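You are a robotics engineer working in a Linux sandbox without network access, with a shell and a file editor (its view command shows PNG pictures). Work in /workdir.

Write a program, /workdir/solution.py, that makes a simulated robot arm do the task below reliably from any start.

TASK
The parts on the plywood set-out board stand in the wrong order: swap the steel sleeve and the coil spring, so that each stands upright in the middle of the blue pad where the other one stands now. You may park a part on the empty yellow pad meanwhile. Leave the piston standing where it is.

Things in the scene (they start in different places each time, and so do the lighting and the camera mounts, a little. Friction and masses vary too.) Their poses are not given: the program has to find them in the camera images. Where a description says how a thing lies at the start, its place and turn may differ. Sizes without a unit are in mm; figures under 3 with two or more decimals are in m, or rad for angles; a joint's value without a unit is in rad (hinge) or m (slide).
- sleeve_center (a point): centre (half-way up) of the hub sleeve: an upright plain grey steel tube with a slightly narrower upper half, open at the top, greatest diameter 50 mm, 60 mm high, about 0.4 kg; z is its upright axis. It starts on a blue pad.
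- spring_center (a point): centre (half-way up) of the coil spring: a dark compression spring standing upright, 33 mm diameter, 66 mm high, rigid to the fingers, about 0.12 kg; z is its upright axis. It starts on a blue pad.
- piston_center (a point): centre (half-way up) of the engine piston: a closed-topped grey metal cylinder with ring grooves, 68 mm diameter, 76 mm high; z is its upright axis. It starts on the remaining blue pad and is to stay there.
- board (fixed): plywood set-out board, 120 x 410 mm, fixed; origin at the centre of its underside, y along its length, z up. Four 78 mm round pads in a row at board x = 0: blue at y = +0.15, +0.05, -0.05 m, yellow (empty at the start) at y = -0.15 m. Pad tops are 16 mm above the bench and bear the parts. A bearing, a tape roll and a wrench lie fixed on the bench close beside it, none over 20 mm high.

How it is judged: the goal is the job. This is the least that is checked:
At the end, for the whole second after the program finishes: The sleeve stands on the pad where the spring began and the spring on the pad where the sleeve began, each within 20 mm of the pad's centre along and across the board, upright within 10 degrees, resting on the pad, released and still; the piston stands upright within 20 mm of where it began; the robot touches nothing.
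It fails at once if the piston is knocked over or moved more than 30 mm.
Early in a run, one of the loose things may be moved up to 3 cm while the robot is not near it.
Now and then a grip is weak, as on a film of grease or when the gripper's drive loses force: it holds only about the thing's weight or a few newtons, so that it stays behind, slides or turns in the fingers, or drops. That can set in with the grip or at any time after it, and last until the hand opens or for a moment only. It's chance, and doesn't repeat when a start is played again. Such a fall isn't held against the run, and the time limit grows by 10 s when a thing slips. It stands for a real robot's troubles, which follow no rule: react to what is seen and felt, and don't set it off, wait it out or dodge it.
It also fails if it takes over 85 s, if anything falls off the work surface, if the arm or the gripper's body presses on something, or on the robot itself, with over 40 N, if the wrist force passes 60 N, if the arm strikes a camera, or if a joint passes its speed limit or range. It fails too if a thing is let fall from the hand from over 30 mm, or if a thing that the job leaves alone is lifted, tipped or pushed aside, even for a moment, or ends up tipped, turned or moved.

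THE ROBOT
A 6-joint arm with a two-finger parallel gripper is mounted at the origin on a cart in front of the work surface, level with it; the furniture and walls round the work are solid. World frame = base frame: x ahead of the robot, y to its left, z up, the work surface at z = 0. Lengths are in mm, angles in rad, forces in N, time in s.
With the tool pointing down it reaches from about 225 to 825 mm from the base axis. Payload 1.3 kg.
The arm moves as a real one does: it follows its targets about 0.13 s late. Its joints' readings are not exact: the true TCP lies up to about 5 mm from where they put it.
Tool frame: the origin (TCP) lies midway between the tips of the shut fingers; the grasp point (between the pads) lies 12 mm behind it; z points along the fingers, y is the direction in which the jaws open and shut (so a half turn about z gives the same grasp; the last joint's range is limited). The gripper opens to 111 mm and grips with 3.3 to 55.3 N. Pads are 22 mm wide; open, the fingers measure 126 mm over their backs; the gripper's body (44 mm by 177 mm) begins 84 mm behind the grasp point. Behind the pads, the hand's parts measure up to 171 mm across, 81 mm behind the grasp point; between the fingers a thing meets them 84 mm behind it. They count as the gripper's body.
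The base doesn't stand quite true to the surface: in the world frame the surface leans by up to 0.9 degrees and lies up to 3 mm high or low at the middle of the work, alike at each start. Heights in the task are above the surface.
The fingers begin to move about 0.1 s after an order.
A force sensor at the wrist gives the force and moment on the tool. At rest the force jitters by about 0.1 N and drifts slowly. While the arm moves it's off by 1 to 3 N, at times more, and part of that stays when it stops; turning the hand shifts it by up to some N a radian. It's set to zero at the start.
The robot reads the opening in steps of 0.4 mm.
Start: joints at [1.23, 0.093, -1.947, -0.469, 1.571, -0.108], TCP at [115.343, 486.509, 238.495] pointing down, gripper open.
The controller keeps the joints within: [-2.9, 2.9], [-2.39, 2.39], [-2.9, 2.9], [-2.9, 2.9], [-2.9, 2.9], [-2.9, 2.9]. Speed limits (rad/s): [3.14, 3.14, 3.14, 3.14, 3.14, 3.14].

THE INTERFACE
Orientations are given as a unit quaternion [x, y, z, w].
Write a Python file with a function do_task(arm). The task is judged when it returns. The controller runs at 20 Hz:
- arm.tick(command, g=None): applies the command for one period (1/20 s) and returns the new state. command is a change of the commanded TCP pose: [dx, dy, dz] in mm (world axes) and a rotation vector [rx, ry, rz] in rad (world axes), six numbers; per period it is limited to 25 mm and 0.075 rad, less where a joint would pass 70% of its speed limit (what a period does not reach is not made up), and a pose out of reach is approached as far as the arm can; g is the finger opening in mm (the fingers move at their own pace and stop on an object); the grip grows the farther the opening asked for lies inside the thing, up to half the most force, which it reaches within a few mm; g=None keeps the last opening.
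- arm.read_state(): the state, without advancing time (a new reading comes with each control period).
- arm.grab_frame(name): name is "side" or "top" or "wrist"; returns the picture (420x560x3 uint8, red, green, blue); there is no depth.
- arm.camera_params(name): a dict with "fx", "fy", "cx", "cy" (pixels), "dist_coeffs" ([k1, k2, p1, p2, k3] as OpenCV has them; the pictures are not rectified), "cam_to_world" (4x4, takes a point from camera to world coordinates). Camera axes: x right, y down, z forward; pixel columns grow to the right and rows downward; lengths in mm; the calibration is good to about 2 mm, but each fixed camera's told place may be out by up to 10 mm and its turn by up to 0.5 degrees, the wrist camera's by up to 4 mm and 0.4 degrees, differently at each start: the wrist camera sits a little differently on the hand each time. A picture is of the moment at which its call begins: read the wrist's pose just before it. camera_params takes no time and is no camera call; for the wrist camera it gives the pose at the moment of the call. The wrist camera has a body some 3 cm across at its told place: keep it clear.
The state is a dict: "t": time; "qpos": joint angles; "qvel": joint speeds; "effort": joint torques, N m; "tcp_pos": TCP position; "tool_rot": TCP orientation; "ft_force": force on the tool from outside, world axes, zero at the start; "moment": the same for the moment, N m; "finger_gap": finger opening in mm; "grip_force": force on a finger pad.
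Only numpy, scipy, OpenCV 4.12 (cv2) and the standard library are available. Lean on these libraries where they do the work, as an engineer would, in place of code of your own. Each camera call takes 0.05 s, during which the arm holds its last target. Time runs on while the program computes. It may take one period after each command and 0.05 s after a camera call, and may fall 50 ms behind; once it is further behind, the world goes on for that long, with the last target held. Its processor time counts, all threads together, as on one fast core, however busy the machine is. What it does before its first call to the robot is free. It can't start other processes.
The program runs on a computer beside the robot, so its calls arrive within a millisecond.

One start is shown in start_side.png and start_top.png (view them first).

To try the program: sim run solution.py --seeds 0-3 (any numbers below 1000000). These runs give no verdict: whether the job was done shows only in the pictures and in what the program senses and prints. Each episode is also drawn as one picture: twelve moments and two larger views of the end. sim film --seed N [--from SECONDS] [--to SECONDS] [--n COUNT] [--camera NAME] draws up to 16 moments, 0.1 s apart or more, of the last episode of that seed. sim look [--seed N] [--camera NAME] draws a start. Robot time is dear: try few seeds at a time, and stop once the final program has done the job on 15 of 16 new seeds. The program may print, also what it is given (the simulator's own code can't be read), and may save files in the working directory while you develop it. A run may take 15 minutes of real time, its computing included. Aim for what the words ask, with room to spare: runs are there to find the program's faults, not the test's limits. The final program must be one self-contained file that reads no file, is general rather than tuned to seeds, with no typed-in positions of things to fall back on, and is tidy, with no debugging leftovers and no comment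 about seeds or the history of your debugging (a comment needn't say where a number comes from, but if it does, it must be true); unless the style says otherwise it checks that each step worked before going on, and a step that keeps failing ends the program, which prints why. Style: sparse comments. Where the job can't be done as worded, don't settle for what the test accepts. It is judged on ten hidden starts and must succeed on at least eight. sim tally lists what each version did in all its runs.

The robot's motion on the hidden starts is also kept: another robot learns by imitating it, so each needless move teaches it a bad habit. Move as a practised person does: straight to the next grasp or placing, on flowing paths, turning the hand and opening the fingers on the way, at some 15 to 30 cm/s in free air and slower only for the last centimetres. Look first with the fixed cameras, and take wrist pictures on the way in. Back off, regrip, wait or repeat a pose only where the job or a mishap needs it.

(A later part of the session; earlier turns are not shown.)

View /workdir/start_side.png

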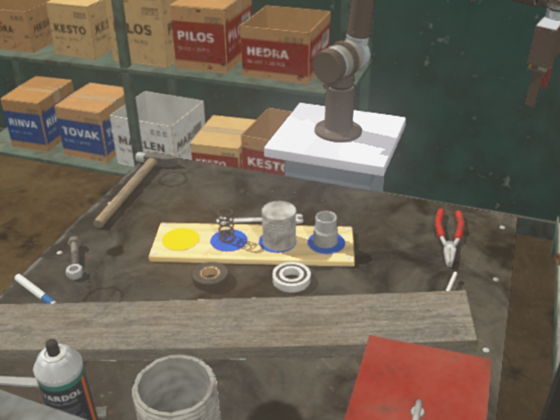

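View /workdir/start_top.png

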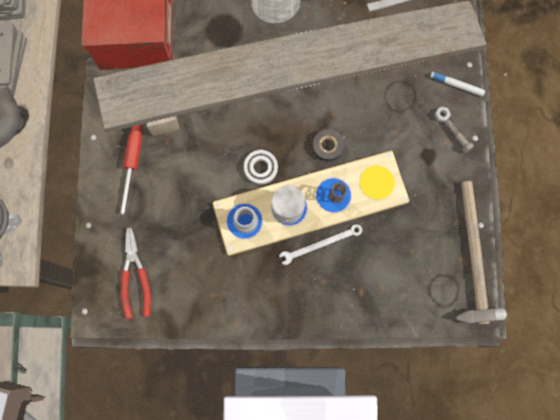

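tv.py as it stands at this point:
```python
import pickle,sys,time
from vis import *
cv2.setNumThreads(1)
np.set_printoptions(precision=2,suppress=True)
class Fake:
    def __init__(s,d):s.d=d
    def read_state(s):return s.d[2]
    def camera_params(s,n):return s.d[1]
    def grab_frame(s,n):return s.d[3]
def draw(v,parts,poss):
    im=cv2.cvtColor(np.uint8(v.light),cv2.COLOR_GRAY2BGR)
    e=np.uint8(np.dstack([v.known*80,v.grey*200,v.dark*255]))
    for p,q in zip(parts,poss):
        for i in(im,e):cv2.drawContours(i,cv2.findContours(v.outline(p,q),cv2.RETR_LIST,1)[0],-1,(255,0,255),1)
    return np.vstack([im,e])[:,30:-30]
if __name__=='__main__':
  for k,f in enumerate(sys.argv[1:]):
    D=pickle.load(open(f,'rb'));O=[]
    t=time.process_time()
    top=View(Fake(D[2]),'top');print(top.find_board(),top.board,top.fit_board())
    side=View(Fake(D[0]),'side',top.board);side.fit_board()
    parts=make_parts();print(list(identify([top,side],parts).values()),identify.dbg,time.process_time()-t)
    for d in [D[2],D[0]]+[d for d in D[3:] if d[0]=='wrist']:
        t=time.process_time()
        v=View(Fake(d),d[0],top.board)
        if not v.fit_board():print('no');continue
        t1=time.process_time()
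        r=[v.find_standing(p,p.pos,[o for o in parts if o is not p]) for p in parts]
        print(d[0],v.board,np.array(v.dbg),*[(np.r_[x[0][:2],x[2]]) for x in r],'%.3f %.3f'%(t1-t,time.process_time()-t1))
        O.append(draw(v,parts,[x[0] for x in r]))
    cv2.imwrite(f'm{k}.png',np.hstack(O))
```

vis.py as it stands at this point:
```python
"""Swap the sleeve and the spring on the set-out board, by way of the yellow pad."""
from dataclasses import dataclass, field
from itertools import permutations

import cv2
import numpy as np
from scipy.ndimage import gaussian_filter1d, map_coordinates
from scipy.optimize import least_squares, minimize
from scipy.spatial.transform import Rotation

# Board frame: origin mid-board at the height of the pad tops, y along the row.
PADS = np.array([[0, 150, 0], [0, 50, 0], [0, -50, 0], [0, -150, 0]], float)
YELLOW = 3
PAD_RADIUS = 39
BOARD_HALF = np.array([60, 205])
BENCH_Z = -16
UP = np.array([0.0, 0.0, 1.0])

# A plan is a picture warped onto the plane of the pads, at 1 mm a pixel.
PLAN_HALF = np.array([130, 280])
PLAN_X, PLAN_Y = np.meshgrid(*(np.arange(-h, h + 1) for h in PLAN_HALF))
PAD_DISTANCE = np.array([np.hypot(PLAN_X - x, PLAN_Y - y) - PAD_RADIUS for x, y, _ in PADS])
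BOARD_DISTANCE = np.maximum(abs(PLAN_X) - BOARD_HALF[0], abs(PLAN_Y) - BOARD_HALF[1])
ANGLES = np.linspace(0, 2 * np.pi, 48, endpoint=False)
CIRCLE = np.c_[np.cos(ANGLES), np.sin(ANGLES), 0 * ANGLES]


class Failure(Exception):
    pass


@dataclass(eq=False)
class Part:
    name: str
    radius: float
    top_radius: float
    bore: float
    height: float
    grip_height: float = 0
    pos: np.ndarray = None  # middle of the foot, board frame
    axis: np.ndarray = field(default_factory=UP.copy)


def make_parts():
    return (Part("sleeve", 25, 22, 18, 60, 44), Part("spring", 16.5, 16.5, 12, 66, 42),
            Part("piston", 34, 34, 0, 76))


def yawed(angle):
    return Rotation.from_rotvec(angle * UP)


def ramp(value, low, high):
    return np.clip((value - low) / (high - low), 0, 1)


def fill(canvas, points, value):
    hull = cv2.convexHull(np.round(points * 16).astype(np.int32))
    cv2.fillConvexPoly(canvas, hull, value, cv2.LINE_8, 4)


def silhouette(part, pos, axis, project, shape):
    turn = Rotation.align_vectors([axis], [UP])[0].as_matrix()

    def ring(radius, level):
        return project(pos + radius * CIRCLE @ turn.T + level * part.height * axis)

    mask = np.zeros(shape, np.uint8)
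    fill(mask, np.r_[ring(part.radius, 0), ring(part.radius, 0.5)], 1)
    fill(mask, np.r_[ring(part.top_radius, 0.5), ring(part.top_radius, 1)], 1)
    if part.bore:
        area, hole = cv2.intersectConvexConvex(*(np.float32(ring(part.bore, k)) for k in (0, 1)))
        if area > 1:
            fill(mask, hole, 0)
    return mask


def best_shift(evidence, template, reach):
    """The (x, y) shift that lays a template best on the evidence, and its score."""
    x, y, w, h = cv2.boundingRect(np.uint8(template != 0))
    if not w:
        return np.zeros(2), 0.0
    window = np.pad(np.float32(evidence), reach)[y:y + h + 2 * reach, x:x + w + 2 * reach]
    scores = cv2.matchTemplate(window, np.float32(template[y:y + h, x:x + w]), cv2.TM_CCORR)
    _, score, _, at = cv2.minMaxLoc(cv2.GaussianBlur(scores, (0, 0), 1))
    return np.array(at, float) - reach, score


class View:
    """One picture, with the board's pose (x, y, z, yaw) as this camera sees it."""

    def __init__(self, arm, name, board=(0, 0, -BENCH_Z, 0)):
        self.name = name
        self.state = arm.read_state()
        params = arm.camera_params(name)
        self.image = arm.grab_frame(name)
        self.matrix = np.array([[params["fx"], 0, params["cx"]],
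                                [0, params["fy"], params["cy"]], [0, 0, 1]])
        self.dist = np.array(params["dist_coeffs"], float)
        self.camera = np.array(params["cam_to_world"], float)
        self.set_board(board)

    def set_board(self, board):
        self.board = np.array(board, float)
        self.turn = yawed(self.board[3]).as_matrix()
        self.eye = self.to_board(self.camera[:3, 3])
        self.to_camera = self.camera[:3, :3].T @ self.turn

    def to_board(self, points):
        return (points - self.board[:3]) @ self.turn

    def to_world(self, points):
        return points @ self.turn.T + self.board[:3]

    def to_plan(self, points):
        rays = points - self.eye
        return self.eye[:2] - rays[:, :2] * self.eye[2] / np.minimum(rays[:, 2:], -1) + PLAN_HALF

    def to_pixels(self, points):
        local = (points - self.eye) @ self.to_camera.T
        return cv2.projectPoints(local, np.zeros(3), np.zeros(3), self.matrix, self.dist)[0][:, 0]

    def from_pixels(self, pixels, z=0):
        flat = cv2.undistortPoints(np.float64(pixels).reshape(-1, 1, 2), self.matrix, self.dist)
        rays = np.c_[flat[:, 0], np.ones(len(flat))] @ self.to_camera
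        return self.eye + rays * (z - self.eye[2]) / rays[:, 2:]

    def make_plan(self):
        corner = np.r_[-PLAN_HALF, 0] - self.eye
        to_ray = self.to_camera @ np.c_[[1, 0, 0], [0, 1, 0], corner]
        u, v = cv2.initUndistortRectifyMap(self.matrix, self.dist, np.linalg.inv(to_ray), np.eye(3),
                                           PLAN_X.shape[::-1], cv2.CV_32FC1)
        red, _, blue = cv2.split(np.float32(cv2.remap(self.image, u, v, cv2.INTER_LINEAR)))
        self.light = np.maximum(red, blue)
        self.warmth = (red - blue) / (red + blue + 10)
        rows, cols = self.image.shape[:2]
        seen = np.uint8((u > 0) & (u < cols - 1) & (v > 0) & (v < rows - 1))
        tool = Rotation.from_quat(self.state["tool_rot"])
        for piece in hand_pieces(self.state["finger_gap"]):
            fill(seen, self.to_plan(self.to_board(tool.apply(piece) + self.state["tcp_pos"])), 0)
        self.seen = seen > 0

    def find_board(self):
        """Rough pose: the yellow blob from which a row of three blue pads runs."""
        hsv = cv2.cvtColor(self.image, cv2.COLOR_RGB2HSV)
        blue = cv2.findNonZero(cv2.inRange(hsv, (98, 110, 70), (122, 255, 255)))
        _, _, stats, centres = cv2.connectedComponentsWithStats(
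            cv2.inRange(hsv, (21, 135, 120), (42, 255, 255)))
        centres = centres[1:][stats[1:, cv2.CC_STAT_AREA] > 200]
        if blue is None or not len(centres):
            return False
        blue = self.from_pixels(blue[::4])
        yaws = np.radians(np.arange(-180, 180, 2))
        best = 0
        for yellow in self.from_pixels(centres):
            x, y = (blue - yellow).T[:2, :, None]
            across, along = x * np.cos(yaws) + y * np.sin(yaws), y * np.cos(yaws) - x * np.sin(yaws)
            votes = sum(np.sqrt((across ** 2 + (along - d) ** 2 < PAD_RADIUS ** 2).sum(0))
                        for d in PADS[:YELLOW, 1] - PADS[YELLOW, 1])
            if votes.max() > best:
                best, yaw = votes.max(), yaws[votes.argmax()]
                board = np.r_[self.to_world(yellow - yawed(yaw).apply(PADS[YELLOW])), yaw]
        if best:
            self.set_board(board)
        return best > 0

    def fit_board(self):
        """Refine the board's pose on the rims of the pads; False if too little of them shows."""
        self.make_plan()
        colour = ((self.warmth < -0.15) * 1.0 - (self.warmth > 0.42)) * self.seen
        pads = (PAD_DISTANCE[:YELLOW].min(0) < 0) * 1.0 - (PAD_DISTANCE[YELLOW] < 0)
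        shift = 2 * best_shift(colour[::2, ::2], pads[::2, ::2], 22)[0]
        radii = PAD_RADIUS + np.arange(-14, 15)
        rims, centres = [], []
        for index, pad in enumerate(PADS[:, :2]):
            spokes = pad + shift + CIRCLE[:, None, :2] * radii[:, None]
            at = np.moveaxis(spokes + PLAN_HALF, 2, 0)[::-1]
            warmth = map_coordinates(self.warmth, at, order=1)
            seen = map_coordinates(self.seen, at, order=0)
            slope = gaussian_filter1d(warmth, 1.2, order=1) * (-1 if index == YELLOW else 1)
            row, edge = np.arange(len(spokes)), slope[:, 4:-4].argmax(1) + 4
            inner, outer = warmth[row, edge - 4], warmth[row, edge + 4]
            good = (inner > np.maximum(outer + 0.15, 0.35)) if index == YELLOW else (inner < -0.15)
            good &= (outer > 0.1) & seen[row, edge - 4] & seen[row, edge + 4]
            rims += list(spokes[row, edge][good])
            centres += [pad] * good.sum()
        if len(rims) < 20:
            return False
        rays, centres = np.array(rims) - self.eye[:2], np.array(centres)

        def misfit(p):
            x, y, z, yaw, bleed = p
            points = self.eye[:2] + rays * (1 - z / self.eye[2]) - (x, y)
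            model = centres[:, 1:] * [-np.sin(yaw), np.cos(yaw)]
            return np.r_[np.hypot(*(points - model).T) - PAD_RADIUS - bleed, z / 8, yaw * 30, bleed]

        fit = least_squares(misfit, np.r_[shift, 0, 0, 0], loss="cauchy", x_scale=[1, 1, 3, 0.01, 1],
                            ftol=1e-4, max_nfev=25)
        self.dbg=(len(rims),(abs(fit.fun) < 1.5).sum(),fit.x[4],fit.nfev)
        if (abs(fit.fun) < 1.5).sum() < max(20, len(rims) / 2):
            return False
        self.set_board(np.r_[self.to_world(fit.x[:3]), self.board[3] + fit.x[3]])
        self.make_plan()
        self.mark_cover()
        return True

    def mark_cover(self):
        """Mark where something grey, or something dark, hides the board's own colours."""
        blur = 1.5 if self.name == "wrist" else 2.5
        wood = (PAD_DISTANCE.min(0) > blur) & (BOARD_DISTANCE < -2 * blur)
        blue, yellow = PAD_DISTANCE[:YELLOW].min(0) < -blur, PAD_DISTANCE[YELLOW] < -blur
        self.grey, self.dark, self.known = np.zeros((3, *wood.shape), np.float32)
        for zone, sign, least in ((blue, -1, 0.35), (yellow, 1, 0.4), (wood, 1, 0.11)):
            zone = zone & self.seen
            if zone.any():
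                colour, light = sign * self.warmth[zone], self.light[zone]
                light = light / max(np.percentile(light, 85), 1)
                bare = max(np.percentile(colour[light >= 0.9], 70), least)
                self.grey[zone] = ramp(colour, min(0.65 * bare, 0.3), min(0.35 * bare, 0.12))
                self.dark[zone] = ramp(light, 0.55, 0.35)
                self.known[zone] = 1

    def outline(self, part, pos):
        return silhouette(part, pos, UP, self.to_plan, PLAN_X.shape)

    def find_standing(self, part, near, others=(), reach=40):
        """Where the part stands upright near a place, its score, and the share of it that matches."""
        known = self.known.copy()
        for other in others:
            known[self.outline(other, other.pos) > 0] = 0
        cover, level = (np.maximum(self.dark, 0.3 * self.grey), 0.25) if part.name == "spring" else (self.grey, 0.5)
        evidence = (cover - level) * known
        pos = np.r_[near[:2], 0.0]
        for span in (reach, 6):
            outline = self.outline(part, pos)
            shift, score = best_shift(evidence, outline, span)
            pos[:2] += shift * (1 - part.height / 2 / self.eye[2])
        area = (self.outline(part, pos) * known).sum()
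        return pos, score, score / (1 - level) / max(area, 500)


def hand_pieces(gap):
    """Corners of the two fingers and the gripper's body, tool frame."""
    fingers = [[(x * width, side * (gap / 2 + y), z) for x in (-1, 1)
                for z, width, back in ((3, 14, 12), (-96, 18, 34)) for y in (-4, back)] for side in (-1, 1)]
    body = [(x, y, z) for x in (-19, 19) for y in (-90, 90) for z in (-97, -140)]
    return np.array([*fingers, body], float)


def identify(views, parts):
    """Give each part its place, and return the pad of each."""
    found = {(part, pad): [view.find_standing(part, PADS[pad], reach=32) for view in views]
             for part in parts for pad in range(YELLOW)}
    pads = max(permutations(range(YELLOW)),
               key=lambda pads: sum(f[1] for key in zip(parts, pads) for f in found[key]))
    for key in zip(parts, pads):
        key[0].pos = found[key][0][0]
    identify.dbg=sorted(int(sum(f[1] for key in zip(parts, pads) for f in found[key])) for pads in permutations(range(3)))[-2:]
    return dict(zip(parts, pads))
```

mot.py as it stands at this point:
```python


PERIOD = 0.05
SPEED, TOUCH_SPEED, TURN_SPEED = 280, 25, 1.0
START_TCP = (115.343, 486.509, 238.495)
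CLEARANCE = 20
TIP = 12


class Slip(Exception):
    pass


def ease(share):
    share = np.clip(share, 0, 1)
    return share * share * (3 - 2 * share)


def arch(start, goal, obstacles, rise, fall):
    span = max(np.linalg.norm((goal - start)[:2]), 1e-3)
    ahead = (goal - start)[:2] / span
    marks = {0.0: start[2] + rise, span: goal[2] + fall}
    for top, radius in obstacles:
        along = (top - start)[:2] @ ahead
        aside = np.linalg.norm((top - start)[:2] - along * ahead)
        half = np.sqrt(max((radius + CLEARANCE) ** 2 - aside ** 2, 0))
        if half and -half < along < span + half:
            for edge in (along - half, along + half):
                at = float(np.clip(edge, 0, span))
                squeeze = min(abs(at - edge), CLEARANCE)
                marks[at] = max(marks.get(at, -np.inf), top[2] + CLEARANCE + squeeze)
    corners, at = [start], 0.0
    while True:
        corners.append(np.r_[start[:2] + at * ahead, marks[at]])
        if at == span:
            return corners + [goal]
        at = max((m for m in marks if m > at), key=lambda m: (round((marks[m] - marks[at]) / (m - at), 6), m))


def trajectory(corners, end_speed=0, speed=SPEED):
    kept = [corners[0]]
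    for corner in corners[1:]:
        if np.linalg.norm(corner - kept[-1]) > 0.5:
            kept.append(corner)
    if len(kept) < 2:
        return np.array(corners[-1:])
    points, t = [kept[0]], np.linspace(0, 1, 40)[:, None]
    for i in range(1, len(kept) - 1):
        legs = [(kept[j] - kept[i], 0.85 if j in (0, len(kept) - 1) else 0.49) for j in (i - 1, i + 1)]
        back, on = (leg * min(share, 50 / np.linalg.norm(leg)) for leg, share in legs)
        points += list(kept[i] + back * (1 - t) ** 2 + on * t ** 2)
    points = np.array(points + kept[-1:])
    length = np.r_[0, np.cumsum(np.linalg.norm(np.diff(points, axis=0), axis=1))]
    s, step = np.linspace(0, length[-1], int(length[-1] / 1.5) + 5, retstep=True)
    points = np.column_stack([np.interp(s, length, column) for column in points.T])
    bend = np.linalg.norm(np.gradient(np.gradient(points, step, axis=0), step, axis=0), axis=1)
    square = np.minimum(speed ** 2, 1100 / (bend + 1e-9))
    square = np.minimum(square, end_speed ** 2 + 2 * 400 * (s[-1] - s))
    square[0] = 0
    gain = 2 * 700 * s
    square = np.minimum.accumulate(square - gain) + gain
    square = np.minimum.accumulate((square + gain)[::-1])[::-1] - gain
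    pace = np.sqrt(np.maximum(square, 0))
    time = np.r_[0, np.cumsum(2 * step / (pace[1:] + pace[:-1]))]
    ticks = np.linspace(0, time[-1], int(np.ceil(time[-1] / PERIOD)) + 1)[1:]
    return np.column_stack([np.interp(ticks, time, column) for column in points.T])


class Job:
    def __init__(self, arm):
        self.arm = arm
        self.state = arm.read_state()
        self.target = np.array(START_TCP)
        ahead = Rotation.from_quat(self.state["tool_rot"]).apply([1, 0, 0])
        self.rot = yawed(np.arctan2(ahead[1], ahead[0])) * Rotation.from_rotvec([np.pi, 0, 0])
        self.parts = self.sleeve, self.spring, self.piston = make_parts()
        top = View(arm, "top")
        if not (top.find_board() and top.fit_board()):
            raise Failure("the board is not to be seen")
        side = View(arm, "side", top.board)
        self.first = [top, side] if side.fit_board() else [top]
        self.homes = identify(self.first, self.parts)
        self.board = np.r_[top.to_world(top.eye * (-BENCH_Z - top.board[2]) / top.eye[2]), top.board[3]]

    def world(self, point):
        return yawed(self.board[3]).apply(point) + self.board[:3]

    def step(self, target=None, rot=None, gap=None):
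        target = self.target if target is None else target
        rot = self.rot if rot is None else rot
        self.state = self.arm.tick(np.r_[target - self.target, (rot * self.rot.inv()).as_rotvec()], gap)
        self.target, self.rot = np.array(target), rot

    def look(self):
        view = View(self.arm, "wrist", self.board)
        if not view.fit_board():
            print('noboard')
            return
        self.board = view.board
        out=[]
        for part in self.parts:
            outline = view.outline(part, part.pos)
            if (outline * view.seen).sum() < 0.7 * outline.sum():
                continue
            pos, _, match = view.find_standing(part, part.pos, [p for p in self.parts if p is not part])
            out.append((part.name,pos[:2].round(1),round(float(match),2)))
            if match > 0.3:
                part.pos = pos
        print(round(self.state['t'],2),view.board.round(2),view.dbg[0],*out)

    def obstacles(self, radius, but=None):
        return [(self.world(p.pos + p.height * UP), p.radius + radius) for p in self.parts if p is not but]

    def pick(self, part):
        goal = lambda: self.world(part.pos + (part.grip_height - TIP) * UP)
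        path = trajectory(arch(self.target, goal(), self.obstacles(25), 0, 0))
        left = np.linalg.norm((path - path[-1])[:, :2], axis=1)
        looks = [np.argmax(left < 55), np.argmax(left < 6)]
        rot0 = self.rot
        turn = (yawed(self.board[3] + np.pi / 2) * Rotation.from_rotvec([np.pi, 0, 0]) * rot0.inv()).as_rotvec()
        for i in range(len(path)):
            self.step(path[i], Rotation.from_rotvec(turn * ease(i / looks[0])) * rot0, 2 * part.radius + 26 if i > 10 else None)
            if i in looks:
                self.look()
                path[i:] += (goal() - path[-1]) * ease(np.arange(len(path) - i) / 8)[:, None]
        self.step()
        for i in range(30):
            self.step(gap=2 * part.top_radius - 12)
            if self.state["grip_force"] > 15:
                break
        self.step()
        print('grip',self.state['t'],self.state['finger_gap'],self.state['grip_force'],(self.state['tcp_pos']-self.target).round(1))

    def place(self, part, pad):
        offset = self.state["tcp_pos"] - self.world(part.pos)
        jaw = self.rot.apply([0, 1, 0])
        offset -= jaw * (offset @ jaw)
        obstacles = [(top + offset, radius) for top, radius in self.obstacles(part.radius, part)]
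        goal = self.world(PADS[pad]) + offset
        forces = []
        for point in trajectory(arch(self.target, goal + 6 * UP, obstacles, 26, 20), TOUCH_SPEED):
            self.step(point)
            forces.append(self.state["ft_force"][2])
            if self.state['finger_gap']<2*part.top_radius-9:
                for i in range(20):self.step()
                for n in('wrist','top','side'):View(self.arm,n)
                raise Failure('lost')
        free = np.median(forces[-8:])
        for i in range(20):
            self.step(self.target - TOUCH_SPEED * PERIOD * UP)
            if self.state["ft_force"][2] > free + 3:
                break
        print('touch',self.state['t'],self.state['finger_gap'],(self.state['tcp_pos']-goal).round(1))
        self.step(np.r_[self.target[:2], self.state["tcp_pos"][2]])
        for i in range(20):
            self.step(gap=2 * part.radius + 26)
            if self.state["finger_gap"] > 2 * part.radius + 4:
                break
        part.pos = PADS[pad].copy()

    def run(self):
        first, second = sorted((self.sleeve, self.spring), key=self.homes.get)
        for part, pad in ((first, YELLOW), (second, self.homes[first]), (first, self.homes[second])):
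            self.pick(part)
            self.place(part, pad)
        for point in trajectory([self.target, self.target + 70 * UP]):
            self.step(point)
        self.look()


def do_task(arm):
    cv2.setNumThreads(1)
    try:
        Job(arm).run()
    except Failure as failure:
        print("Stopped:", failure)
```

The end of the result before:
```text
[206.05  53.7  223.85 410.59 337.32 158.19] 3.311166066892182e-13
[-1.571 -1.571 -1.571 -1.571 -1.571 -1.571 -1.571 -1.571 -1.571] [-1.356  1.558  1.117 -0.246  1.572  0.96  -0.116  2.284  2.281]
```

```bash
cd /workdir; python3 - <<'E'
s=open('vis.py').read()
a=s.index("    def outline(self");b=s.index("def hand_pieces")
s=s[:a]+'''    def outline(self, part, pos, axis=UP):
        return silhouette(part, pos, axis, self.to_plan, PLAN_X.shape)

    def cover(self, part):
        return np.maximum(self.dark, 0.3 * self.grey) if part.dark else self.grey

    def usable(self, others):
        hidden = np.zeros(PLAN_X.shape, np.uint8)
        for other in others:
            hidden |= self.outline(other, other.pos, other.axis)
        return self.known * (grow(hidden, 2) == 0)

    def find_standing(self, part, near, usable, reach=40):
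        """The best place for the part, upright on the board, within reach of a point."""
        cover = self.cover(part)
        evidence = (cover - part.solidity / 2) * usable
        pos = np.r_[near[:2], 0.0]
        for span in (reach, 6):
            shift, score = best_shift(evidence, self.outline(part, pos), span)
            pos[:2] += shift * (1 - part.height / 2 / self.eye[2])
        outline = self.outline(part, pos)
        inside, around = outline * usable, (grow(outline, 9) - grow(outline, 3)) * usable
        filled, spilt = ((cover * zone).sum() / max(zone.sum(), 400) for zone in (inside, around))
        self.dbg2=np.array([filled,spilt])
        return Sighting(pos, score, filled > 0.65 * part.solidity and spilt < 0.12 * part.solidity)

    def change(self, first, part, others):
        """For each pixel, the evidence that it shows the part, on the board or off it."""
        rows, cols = self.image.shape[:2]
        spots = self.from_pixels(np.dstack(np.meshgrid(range(cols), range(rows))))
        spots = np.float32(spots[:, :2]).reshape(rows, cols, 2)
        now, then = (cv2.GaussianBlur(np.float32(v.image).mean(2), (0, 0), 0.7) + 5 for v in (self, first))
        ratio = now / then / np.median(now / then)
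        if part.dark:
            cover = ramp(ratio, 0.9, 0.6)
        else:
            cover = ramp(ratio, 1.08, 1.25) + 0.5 * ramp(ratio, 0.92, 0.8)
        evidence = cover - part.solidity / 2
        for old, pos in first.places:
            evidence[grow(silhouette(old, pos, UP, self.to_pixels, (rows, cols)), 2) > 0] = 0
        plan = np.float32((self.cover(part) - part.solidity / 2) * self.known)
        on_board = (abs(spots) < BOARD_HALF - 5).all(2)
        evidence[on_board] = cv2.remap(plan, spots + np.float32(PLAN_HALF), None, cv2.INTER_LINEAR)[on_board]
        for other in others:
            hidden = grow(silhouette(other, other.pos, other.axis, self.to_pixels, (rows, cols)), 1) > 0
            evidence[hidden] = cover[hidden] - part.solidity / 4 if other.name == "piston" else 0
        reach = np.linalg.norm(self.to_world(np.dstack([spots, 0 * ratio]))[..., :2], axis=2)
        evidence[(reach < 250) | (reach > 900) | (np.linalg.norm(spots, axis=2) > 450)] = -part.solidity / 2
        return evidence


def locate(part, others, views, firsts):
    """Fit a fallen part's pose to the fixed cameras' pictures; (foot, axis), or None."""
    evidence = [view.change(first, part, others) for view, first in zip(views, firsts)]

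    def floor(point):
        tops = [p.pos[2] + p.height for p in others if np.linalg.norm((point - p.pos)[:2]) < p.radius]
        return max(tops + [0 if (abs(point[:2]) < BOARD_HALF).all() else BENCH_Z])

    def pose(p):
        axis = UP if len(p) == 3 else Rotation.from_euler("yz", p[:2:-1] / 30).apply([1, 0, 0])
        return p[:3] - axis * part.height / 2, axis

    def cost(p):
        pos, axis = pose(p)
        score = sum(cv2.mean(e, mask)[0] * cv2.countNonZero(mask) for e, mask in zip(
            evidence, (silhouette(part, pos, axis, v.to_pixels, v.image.shape[:2]) for v in views)))
        rest, pitch = (part.height / 2, 0) if len(p) == 3 else (part.radius, p[4])
        return -score + part.solidity * (abs(p[2] - rest - floor(p[:3])) + 2 * abs(pitch))

    blobs = cv2.GaussianBlur(evidence[0], (0, 0), part.radius / 4)
    guesses = []
    for _ in range(3):
        peak = cv2.minMaxLoc(blobs)[3]
        cv2.circle(blobs, peak, int(part.radius / 2), -1, -1)
        for level in [0, BENCH_Z] + [p.height for p in others if not p.bore]:
            guesses.append(views[0].from_pixels(peak, level + part.height / 2)[0])
            centre = views[0].from_pixels(peak, level + part.radius)[0]
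            guesses += [np.r_[centre, 30 * heading, 0] for heading in ANGLES[:24:3]]
    guesses.sort(key=cost)
    fits = [minimize(cost, guess, method="Nelder-Mead", options=dict(
                initial_simplex=guess + 8 * np.eye(size + 1, size, -1), xatol=0.5, fatol=2, maxfev=160))
            for size in (3, 5) for guess in [g for g in guesses if len(g) == size][:3]]
    best = min(fits, key=lambda fit: fit.fun)
    print('locate',*[(f.x.round(0),int(f.fun)) for f in fits])
    return pose(best.x) if best.fun < -15 else None


'''+s[b:]
s=s[:s.index("def identify")]+'''def identify(views, parts):
    """Give each part its place, and return the pad of each."""
    found = {(part, pad): [view.find_standing(part, PADS[pad], view.known, 34) for view in views]
             for part in parts for pad in range(YELLOW)}
    pads = max(permutations(range(YELLOW)),
               key=lambda pads: sum(seen.score for key in zip(parts, pads) for seen in found[key]))
    for part, pad in zip(parts, pads):
        if found[part, pad][0].score <= 0:
            raise Failure(f"the {part.name} is not to be seen on a blue pad")
        part.pos = found[part, pad][0].pos
    for view in views:
        view.places = [(part, part.pos) for part in parts]
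    identify.dbg=sorted(int(sum(f[1] for key in zip(parts, pads) for f in found[key])) for pads in permutations(range(3)))[-2:]
    return dict(zip(parts, pads))
'''
s=s.replace("from dataclasses","from collections import namedtuple\nfrom dataclasses")
a=s.index("@dataclass");b=s.index("def yawed")
s=s[:a]+'''Sighting = namedtuple("Sighting", "pos score sure")


@dataclass(eq=False)
class Part:
    name: str
    radius: float
    top_radius: float
    bore: float
    height: float
    grip_height: float = 0
    dark: bool = False
    solidity: float = 1  # share of its outline that it hides
    pos: np.ndarray = None  # middle of the foot, board frame
    axis: np.ndarray = field(default_factory=UP.copy)
    lost: bool = False

    @property
    def upright(self):
        return self.axis[2] > 0.9

    @property
    def centre(self):
        return self.pos + self.axis * self.height / 2

    @property
    def top(self):
        return self.centre + UP * (self.height / 2 if self.upright else self.radius)

    @property
    def spread(self):
        return self.radius if self.upright else np.hypot(self.radius, self.height / 2)


def make_parts():
    return (Part("sleeve", 25, 23, 19, 60, grip_height=45),
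            Part("spring", 16.5, 16.5, 12, 66, grip_height=42, dark=True, solidity=0.5),
            Part("piston", 34, 34, 0, 76))


def grow(mask, by):
    return cv2.dilate(mask, cv2.getStructuringElement(cv2.MORPH_ELLIPSE, (2 * by + 1,) * 2))


'''+s[b:]
s=s.replace('''    turn = Rotation.align_vectors([axis], [UP])[0].as_matrix()

    def ring(radius, level):
        return project(pos + radius * CIRCLE @ turn.T + level * part.height * axis)
''','''    circle = Rotation.from_euler("yz", [np.arccos(axis[2]), np.arctan2(axis[1], axis[0])]).apply(CIRCLE[::2])

    def ring(radius, level):
        return project(pos + radius * circle + level * part.height * axis)
''').replace("        self.set_board(board)\n\n    def set_board","        self.places = []\n        self.set_board(board)\n\n    def set_board")
open('vis.py','w').write(s)

s=open('mot.py').read()
s=s[:s.index("class Job")]
s=s[s.index("def ease"):]
s='''

PERIOD = 0.05
SPEED, TOUCH_SPEED, TURN_SPEED = 270, 28, 1.1
START_TCP = np.array([115.343, 486.509, 238.495])  # the controller's first target
DOWN = Rotation.from_rotvec([np.pi, 0, 0])
TIP = 12  # from the grasp point to the TCP
CLEARANCE = 20
JAW_ROOM = 26
FIRM_GRIP = 15
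CENTRED = 10
TRIES = 8


class Mishap(Exception):
    """A step went wrong in a way that a new try may mend."""


'''+s+'''def reachable(tcp, rot):
    """Whether the elbow can span to this pose, with the last joint inside its range."""
    x, y, z = rot.as_matrix().T
    wrist = tcp - 224 * z
    bearing = np.arctan2(wrist[1], wrist[0]) - np.arcsin(min(54 / np.hypot(*wrist[:2]), 1))
    hinge = yawed(bearing).apply([0, 1, 0])
    link = np.cross(z, hinge)
    span = wrist - 158 * link / np.linalg.norm(link) - 54 * hinge - 206 * UP
    last_joint = np.arctan2(-hinge @ x, -hinge @ y)
    return np.hypot(*span[:2]) > 130 and np.linalg.norm(span) < 725 and abs(last_joint) < 2.85


def between(first, last, share):
    return Rotation.from_rotvec((last * first.inv()).as_rotvec() * share) * first


def hand_points(gap):
    """Points over the fingers, the gripper's body and the camera, tool frame."""
    fingers = [(x, side * (gap / 2 + y), -back) for x in (-11, 0, 11) for side in (-1, 1)
               for back in range(0, 96, 15) for y in (0, 8 + back / 5)]
    body = [(x, y, z) for x in (-22, 22) for y in range(-88, 89, 22) for z in (-93, -130)]
    return np.array(fingers + body + [(88, 16, -148)], float)


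class Job:
    def __init__(self, arm):
        self.arm = arm
        self.state = arm.read_state()
        ahead = Rotation.from_quat(self.state["tool_rot"]).apply([1, 0, 0])
        self.target = START_TCP
        self.rot = self.start_rot = yawed(np.arctan2(ahead[1], ahead[0])) * DOWN
        self.parts = self.sleeve, self.spring, self.piston = make_parts()
        top = View(arm, "top")
        if not (top.find_board() and top.fit_board()):
            raise Failure("the board is not to be seen")
        side = View(arm, "side", top.board)
        self.firsts = [top, side] if side.fit_board() else [top]
        homes = identify(self.firsts, self.parts)
        near, far = sorted((self.sleeve, self.spring), key=homes.get)
        self.goals = {near: homes[far], far: homes[near]}
        self.board = np.r_[top.to_world(top.eye * (-BENCH_Z - top.board[2]) / top.eye[2]), top.board[3]]
        self.trim = np.zeros(3)  # from where the wrist camera sees things to where the hand meets them
        self.just_placed = None
        self.fell_at = np.zeros(3)
        self.tries = dict.fromkeys(self.goals, 0)

    def to_world(self, point):
        return yawed(self.board[3]).apply(point + self.trim) + self.board[:3]

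    def to_board(self, point):
        return yawed(-self.board[3]).apply(point - self.board[:3]) - self.trim

    def others(self, part):
        return [p for p in self.parts if p is not part and not p.lost]

    def square_rot(self):
        """Pointing down with the jaws across the board."""
        return yawed(self.board[3] + np.pi / 2) * DOWN

    def step(self, target=None, rot=None, gap=None):
        target = self.target if target is None else np.array(target)
        rot = self.rot if rot is None else rot
        self.state = self.arm.tick(np.r_[target - self.target, (rot * self.rot.inv()).as_rotvec()], gap)
        self.target, self.rot = target, rot

    def glide(self, corners, rot=None, gap=None, held=None):
        rot, start = rot or self.rot, self.rot
        path = stretch(trajectory([self.target, *corners]), 0, None, turn_ticks(start, rot))
        for i, point in enumerate(path, 1):
            self.step(point, between(start, rot, ease(i / len(path))), gap)
            if held:
                self.check_hold(held)

    def risen(self, height):
        return np.r_[self.target[:2], max(self.target[2], self.board[2] + height)]

    def look(self):
        """Update the board and the parts from a wrist picture; returns the parts it confirms."""
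        view = View(self.arm, "wrist", self.board)
        if not view.fit_board():
            print('noboard')
            return []
        self.board = view.board
        confirmed = []
        out=[]
        for part in self.others(None):
            usable, outline = view.usable(self.others(part)), view.outline(part, part.pos)
            if not part.upright or abs(part.pos[2]) > 8 or (outline * usable).sum() < 0.45 * outline.sum():
                continue
            seen = view.find_standing(part, part.pos, usable)
            out.append(f'{part.name} {seen.pos[:2].round(1)} {view.dbg2}'+('' if seen.sure else ' UNSURE'))
            if seen.sure:
                if part is self.just_placed and abs(seen.pos[0] - part.pos[0]) < 8:
                    self.trim[0] -= seen.pos[0] - part.pos[0]
                    self.just_placed = None
                part.pos = seen.pos
                confirmed.append(part)
            elif part is not self.piston:
                part.lost, self.fell_at = True, part.pos
        print(round(self.state['t'],2),view.board.round(2),view.dbg[0],*out)
        return confirmed

    def search(self, part):
        """Find a lost part: standing below the hand, or else anywhere, with the arm out of the way."""
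        self.just_placed = None
        self.glide([self.risen(135)], gap=100)
        view = View(self.arm, "wrist", self.board)
        if view.fit_board():
            seen = view.find_standing(part, self.fell_at, view.usable(self.others(part)), 70)
            print('quick',part.name,seen,view.dbg2)
            if seen.sure:
                part.pos, part.axis, part.lost = seen.pos, UP, False
                return
        self.survey([p for p in self.goals if p.lost])

    def survey(self, parts):
        self.glide([self.risen(160), START_TCP], self.start_rot)
        for part in parts:
            part.lost = True
        before = None
        for _ in range(15):
            views = [View(self.arm, first.name, first.board) for first in self.firsts]
            now = cv2.blur(views[0].image, (3, 3))
            if before is not None and (cv2.absdiff(now, before).max(2) > 25).sum() < 20:
                break
            before = now
            for _ in range(3):
                self.step()
        for view in views:
            view.make_plan()
            view.mark_cover()
        for part in sorted(parts, key=lambda p: p.dark):
            pose = locate(part, self.others(part), views, self.firsts)
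            if pose is None:
                raise Failure(f"the {part.name} is nowhere to be seen")
            (part.pos, part.axis), part.lost = pose, False
            # A part most often topples away from its foot.
            if not part.upright and (part.centre - self.fell_at)[:2] @ part.axis[:2] < 0:
                part.flip()
            print('survey',self.state['t'],part.name,part.centre,part.axis)

    def choose(self, part, options, gap):
        """Of (rot, grasp point, cost) options, the best hand pose that the arm can turn to."""
        points, best = hand_points(gap), None
        for rot, point, cost in sorted(options, key=lambda option: option[2]):
            if best and cost >= best[0]:
                break
            tcp = point + rot.apply(TIP * UP)
            hand = self.to_board(rot.apply(points) + tcp)
            room = min(np.maximum(np.hypot(*(hand - p.top).T[:2]) - p.spread, hand[:, 2] - p.top[2]).min()
                       for p in self.others(part))
            cost += max(10 - room, 0) / 3
            if room > 2 and (not best or cost < best[0]) and all(
                    reachable(self.target + (tcp - self.target) * k, between(self.rot, rot, k))
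                    for k in np.linspace(1, 0.15, 7)):
                best = cost, rot
        return best and best[1]

    def grasp_point(self, part):
        return self.to_world(part.pos + part.grip_height * part.axis + (0 if part.upright else 4) * UP)

    def plan_grasp(self, part):
        point = self.grasp_point(part)
        if part.upright:
            options = [(yawed(a) * self.square_rot(), point, abs(a)) for a in ANGLES[::2] - np.pi]
        else:
            # Leaning over the top end, the hand leans as far the other way once the part is righted.
            heading = yawed(self.board[3] + np.arctan2(part.axis[1], part.axis[0]))
            rots = [(heading * Rotation.from_euler("y", lean, degrees=True) * yawed(half) * DOWN, lean)
                    for lean in (45, 35, 55, 27) for half in (0, np.pi)]
            options = [(rot, point, abs(lean - 45) / 10 + (rot * self.square_rot().inv()).magnitude())
                       for rot, lean in rots]
        for room in (JAW_ROOM, 12) if part.upright else (JAW_ROOM + 10, 22, 12):
            rot = self.choose(part, options, 2 * part.radius + room)
            if rot:
                return rot, 2 * part.radius + room
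        raise Failure(f"the hand cannot get at the {part.name}")

    def approach(self, part):
        rot, gap = self.plan_grasp(part)
        start, tip = self.rot, rot.apply(TIP * UP)
        obstacles = [(self.to_world(p.top), p.spread + 30) for p in self.parts]
        path = trajectory(arch(self.target, self.grasp_point(part) + tip, obstacles, 0, 0),
                          braking=400 if part.upright else 120)
        path, shares = fit_turn(path, start, rot)
        gone, left = (np.linalg.norm((path - path[k])[:, :2], axis=1) for k in (0, -1))
        leaving, entering = np.argmax(gone > 8), np.argmax(left < 8)
        looks = {np.argmax(left < 55), entering} | ({leaving} if self.just_placed else set())
        rest = self.state["ft_force"][2]
        for i, share in enumerate(shares):
            self.step(path[i], between(start, rot, share), gap if i >= leaving else None)
            if i in looks:
                self.look()
                shift = self.grasp_point(part) + tip - path[-1]
                if any(p.lost for p in self.parts) or (i == entering and np.hypot(*shift[:2]) > 10):
                    raise Mishap("a part is not where it was")
                path[i:] += shift * ease(np.arange(len(path) - i) / 8)[:, None]
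            if i > entering and self.state["ft_force"][2] > rest + 8:
                self.step(np.r_[self.target[:2], self.state["tcp_pos"][2] + 1])
                print('bump',self.target[2] - path[-1, 2])
                if self.target[2] - path[-1, 2] > 16:
                    part.lost, self.fell_at = True, part.pos
                    raise Mishap(f"the fingers met something above the {part.name}")
                break
        self.just_placed = None
        return gap

    def open(self, part, gap):
        for _ in range(20):
            self.step(gap=gap)
            if self.state["finger_gap"] > 2 * part.radius + 3:
                return
        raise Failure("the fingers do not open")

    def grip(self, part, gap):
        for _ in range(3):
            for _ in range(14):
                self.step(gap=2 * part.top_radius - 14)
                if self.state["grip_force"] > FIRM_GRIP:
                    break
            width = self.state["finger_gap"]
            print('grip',part.name,round(self.state['t'],2),round(width,1),round(self.state['grip_force'],1))
            if not 2 * part.top_radius - 5 < width < 2 * part.radius + 6:
                self.open(part, gap)
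                part.lost, self.fell_at = True, part.pos
                raise Mishap(f"the fingers missed the {part.name}")
            if part is self.sleeve and not part.upright and width > 2 * part.radius - 1.3:
                self.open(part, gap)
                part.flip()
                raise Mishap("the sleeve lies the other way round")
            if self.state["grip_force"] > FIRM_GRIP:
                return
            self.open(part, gap)
        raise Failure(f"the grip on the {part.name} stays weak")

    def check_hold(self, part):
        if self.state["finger_gap"] < 2 * part.top_radius - 9:
            part.lost, self.fell_at = True, self.to_board(self.state["tcp_pos"])
            raise Mishap(f"the {part.name} slipped from the fingers")

    def spot(self, part, pad):
        """The middle of a pad, or as near to it as the piston allows."""
        away = (PADS[pad] - self.piston.pos) * [1, 1, 0]
        distance = np.linalg.norm(away)
        return PADS[pad] + away / distance * np.clip(part.radius + self.piston.radius + 8 - distance, 0, 9)

    def carry(self, part, pad, gap):
        point = self.state["tcp_pos"] - self.rot.apply(TIP * UP)
        hold = self.rot.inv().apply(point - self.to_world(part.pos)) * [1, 0, 1]
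        foot = self.to_world(self.spot(part, pad))
        level = self.rot
        if not part.upright:
            level = Rotation.align_vectors([UP], [yawed(self.board[3]).apply(part.axis)])[0] * level
        rots = [yawed(a) * level for a in ANGLES[::2]]
        rot = self.choose(part, [(r, foot + r.apply(hold), (r * self.rot.inv()).magnitude()) for r in rots], gap)
        if not rot:
            self.open(part, gap)
            raise Failure(f"there is no room to set the {part.name} down")
        hang = rot.apply(hold + TIP * UP)
        goal, start = foot + hang, self.rot
        obstacles = [(self.to_world(p.top) + hang + 8 * UP, p.spread + part.spread) for p in self.others(part)]
        rise, fall = (48, 24) if part.upright else (90, 50)
        path = trajectory(arch(self.target, goal + 7 * UP, obstacles, rise, fall), TOUCH_SPEED)
        path, shares = fit_turn(path, start, rot)
        feeling = path[-1] - np.arange(1, 20)[:, None] * TOUCH_SPEED * PERIOD * UP
        loads = []
        for i, point in enumerate(np.r_[path, feeling]):
            self.step(point, between(start, rot, shares[min(i, len(path) - 1)]))
            self.check_hold(part)
            loads.append(self.state["ft_force"][2])
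            off = self.state["tcp_pos"] - goal
            landing = i > max(path[:, 2].argmax(), 12) and np.hypot(*off[:2]) < 20 and off[2] < 36
            if landing and loads[-1] > np.median(loads[-12:-2]) + (2.7 if off[2] < 10 else 5):
                break
        else:
            raise Failure(f"the {part.name} meets no pad below it")
        print('touch',round(self.state['t'],2),round(self.state['finger_gap'],1),off.round(1))
        self.step(np.r_[self.target[:2], self.state["tcp_pos"][2]], gap=gap)
        self.just_placed = part if part.upright and (rot * self.square_rot().inv()).magnitude() < 0.2 else None
        part.pos, part.axis = self.to_board(self.state["tcp_pos"] - hang) * [1, 1, 0], UP
        self.open(part, gap)

    def next_move(self):
        def taken(pad, part):
            return any(np.hypot(*(p.centre - PADS[pad])[:2]) < p.spread + part.radius + 12
                       for p in self.goals if p is not part)

        todo = [p for p, pad in self.goals.items()
                if not p.upright or np.hypot(*(p.pos - self.spot(p, pad))[:2]) > CENTRED]
        for part in sorted(todo, key=lambda p: (p.upright, taken(self.goals[p], p))):
            for pad in (self.goals[part], YELLOW):
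                if not taken(pad, part):
                    return part, pad
        return None

    def run(self):
        while True:
            for part in self.goals:
                if part.lost:
                    self.search(part)
            move = self.next_move()
            if not move:
                return
            part, pad = move
            self.tries[part] += 1
            if self.tries[part] > TRIES:
                raise Failure(f"the {part.name} is not in its place after {TRIES} tries")
            try:
                gap = self.approach(part)
                self.grip(part, gap)
                self.carry(part, pad, gap)
            except Mishap as mishap:
                print(f"Trying again: {mishap}.")
                print('   at',self.state['t'])
                continue
            if not self.next_move():
                self.glide([self.risen(110)])
                if part not in self.look() and not part.lost:
                    self.survey([part])


def do_task(arm):
    cv2.setNumThreads(1)
    try:
        Job(arm).run()
        print("Done: the sleeve and the spring are swapped.")
    except Failure as failure:
        print(f"Stopped: {failure}.")
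'''
s=s.replace("def trajectory(corners, end_speed=0, speed=SPEED):",'def trajectory(corners, end_speed=0, braking=400):\n    """One point a period along a path with its corners rounded."""').replace("speed ** 2, 1100","SPEED ** 2, 1100").replace("2 * 400 *","2 * braking *")
s=s.replace("rise, fall):\n",'rise, fall):\n    """Corners of the tautest path that leaves upward, clears (top, radius) obstacles and comes down."""\n')
s=s.replace("def reachable",'''def turn_ticks(start, rot):
    return int(1.5 * (rot * start.inv()).magnitude() / TURN_SPEED / PERIOD) + 1


def stretch(path, first, last, ticks):
    """Slow a section of a path so that it lasts at least so many periods."""
    section = path[first:last]
    at = np.linspace(0, len(section) - 1, max(ticks, len(section)))
    slowed = np.column_stack([np.interp(at, range(len(section)), column) for column in section.T])
    return np.r_[path[:first], slowed, path[first + len(section):]]


def fit_turn(path, start, rot):
    """Time a turn of the hand into the high part of a path; the path, and the turn's share at each point."""
    height, peak = path[:, 2], path[:, 2].max()
    first = np.argmax(height >= min(height[0] + 45, peak - 5))
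    last = len(path) - np.argmax(height[::-1] >= min(height[-1] + 60, peak - 5))
    ticks = max(turn_ticks(start, rot), last - first)
    path = stretch(path, first, last, ticks)
    return path, ease((np.arange(len(path)) + 1 - first) / ticks)


def reachable''')
open('mot.py','w').write(s)
s=open('vis.py').read()
s=s.replace('''self.height / 2)


def make_parts''','''self.height / 2)

    def flip(self):
        self.pos, self.axis = self.pos + self.axis * self.height, -self.axis


def make_parts''')
open('vis.py','w').write(s)
E
cat > replay.py <<'E'
import pickle,sys,glob,time
exec(open('vis.py').read()+open('mot.py').read())
from tv import Fake
np.set_printoptions(precision=2,suppress=True,linewidth=200)
for f in sorted(glob.glob('data/probe*')):
    D=pickle.load(open(f,'rb'))
    class A(Fake):
        def camera_params(s,n):
            if n!='wrist':s.d=[d for d in D if d[0]==n][0]
            return s.d[1]
    a=A(D[0]);j=Job(a);j.board[:2]+=[3,-10]
    for d in D[3:]:
        if d[0]=='wrist':a.d=d;t=time.process_time();j.look();print('   ',round(time.process_time()-t,3))
    t=time.process_time();j.plan_grasp(j.sleeve);print(time.process_time()-t)
E
python3 replay.py
for s in $(seq 10 49); do sim look --seed $s --camera top; sim look --seed $s --camera side; done | awk '{print $2}' > looks.txt
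cat > tl.py <<'E'
from tv import *
D=pickle.load(open('data/probe_507.pkl','rb'));L=open('looks.txt').read().split();O=[]
for k in range(0,len(L),2):
    ims=[cv2.imread(f)[...,::-1].copy() for f in L[k:k+2]]
    top=View(Fake(D[2][:3]+(ims[0],)),'top');ok=top.find_board() and top.fit_board()
    side=View(Fake(D[0][:3]+(ims[1],)),'side',top.board);side.find_board();ok2=side.fit_board()
    parts=make_parts();h1=list(identify([top],parts).values());d1=identify.dbg
    h=list(identify([top,side] if ok2 else [top],parts).values())
    print(10+k//2,ok,ok2,top.board,h,h==h1,d1,identify.dbg,*[(p.pos-PADS[i])[:2].round() for p,i in zip(parts,h)])
    im=ims[0][...,::-1].copy()
    for p,c in zip(parts,[(0,255,0),(0,0,255),(255,0,255)]):
        cv2.drawContours(im,cv2.findContours(silhouette(p,p.pos,UP,top.to_pixels,(420,560)),0,1)[0],-1,c,1)
    O.append(im[115:315,160:460])
cv2.imwrite('m.png',np.vstack([np.hstack(O[k:k+5]) for k in range(0,40,5)]))
E
python3 tl.py
```

View /workdir/m.png

```text
noboard
    0.01
0.0 [554.73 -35.14  13.9   -0.35] 57 spring [  1.  145.2] [0.81 0.  ]
    0.033
0.0 [554.48 -34.13  15.13  -0.35] 88 sleeve [ 4.  68.6] [0.91 0.  ] spring [  1.  146.1] [0.68 0.  ]
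    0.036
0.0 [554.17 -34.67  14.23  -0.35] 62 sleeve [ 4.  68.6] [0.93 0.  ] spring [  1.  146.1] [0.86 0.  ]
    0.036
0.0 [555.13 -33.94  15.59  -0.35] 106 sleeve [ 4.  69.5] [0.87 0.  ] spring [  1.  146.1] [0.71 0.  ]
    0.036
0.0 [555.09 -34.27  13.58  -0.35] 112 sleeve [ 4.  69.5] [0.83 0.  ] piston [  4.9 -55.9] [0.98 0.  ]
    0.037
0.0 [555.75 -34.4   13.75  -0.35] 65 piston [  4.9 -56.8] [0.96 0.  ]
    0.032
0.002024671999999894
noboard
    0.005
0.0 [485.41 -40.72  14.95   0.31] 46 sleeve [-17.6 158.7] [0.88 0.01]
    0.019
0.0 [485.55 -40.56  14.21   0.31] 58 sleeve [-17.6 158.7] [0.86 0.01] piston [ 0.  43.3] [0.92 0.  ]
    0.024
0.0 [485.07 -40.4   15.26   0.3 ] 58 sleeve [-18.5 158.7] [0.88 0.01]
    0.018
0.0 [485.47 -40.02  13.92   0.3 ] 83 sleeve [-17.6 157.8] [0.84 0.  ] piston [ 0.  44.1] [0.96 0.01]
    0.022
0.0 [485.64 -39.7   13.9    0.31] 97 spring [ -7.9 -63.7] [0.68 0.  ] piston [ 0.9 44.1] [0.95 0.  ]
    0.023
0.0 [485.78 -40.14  11.65   0.31] 91 spring [ -7.9 -64.6] [0.68 0.01]
    0.018
0.0011748860000000416
10 True True [601.12  -3.52 -14.27  -0.22] [1, 2, 0] True [1943, 3344] [4848, 7683] [0. 6.] [1. 3.] [-1. -6.]
11 True True [494.28   8.99  19.44  -0.34] [2, 0, 1] True [1765, 2938] [4814, 8047] [ 4. -3.] [-4.  5.] [6. 1.]
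12 True True [487.98  14.18 -10.22  -0.26] [0, 2, 1] True [1613, 2603] [4972, 7216] [16. 16.] [-12.   3.] [6. 4.]
13 True True [591.68  26.33  22.51  -0.15] [0, 1, 2] True [1886, 2827] [4183, 7052] [ 20. -11.] [15.  6.] [-8.  0.]
14 True True [564.77  -5.96  17.19   0.28] [1, 2, 0] True [1875, 3190] [4527, 7506] [1. 0.] [3. 3.] [3. 1.]
Traceback (most recent call last):
  File "/workdir/tl.py", line 7, in <module>
    parts=make_parts();h1=list(identify([top],parts).values());d1=identify.dbg
                               ~~~~~~~~^^^^^^^^^^^^^
  File "/workdir/vis.py", line 353, in identify
    found = {(part, pad): [view.find_standing(part, PADS[pad], view.known, 34) for view in views]
                                                               ^^^^^^^^^^
AttributeError: 'View' object has no attribute 'known'
```

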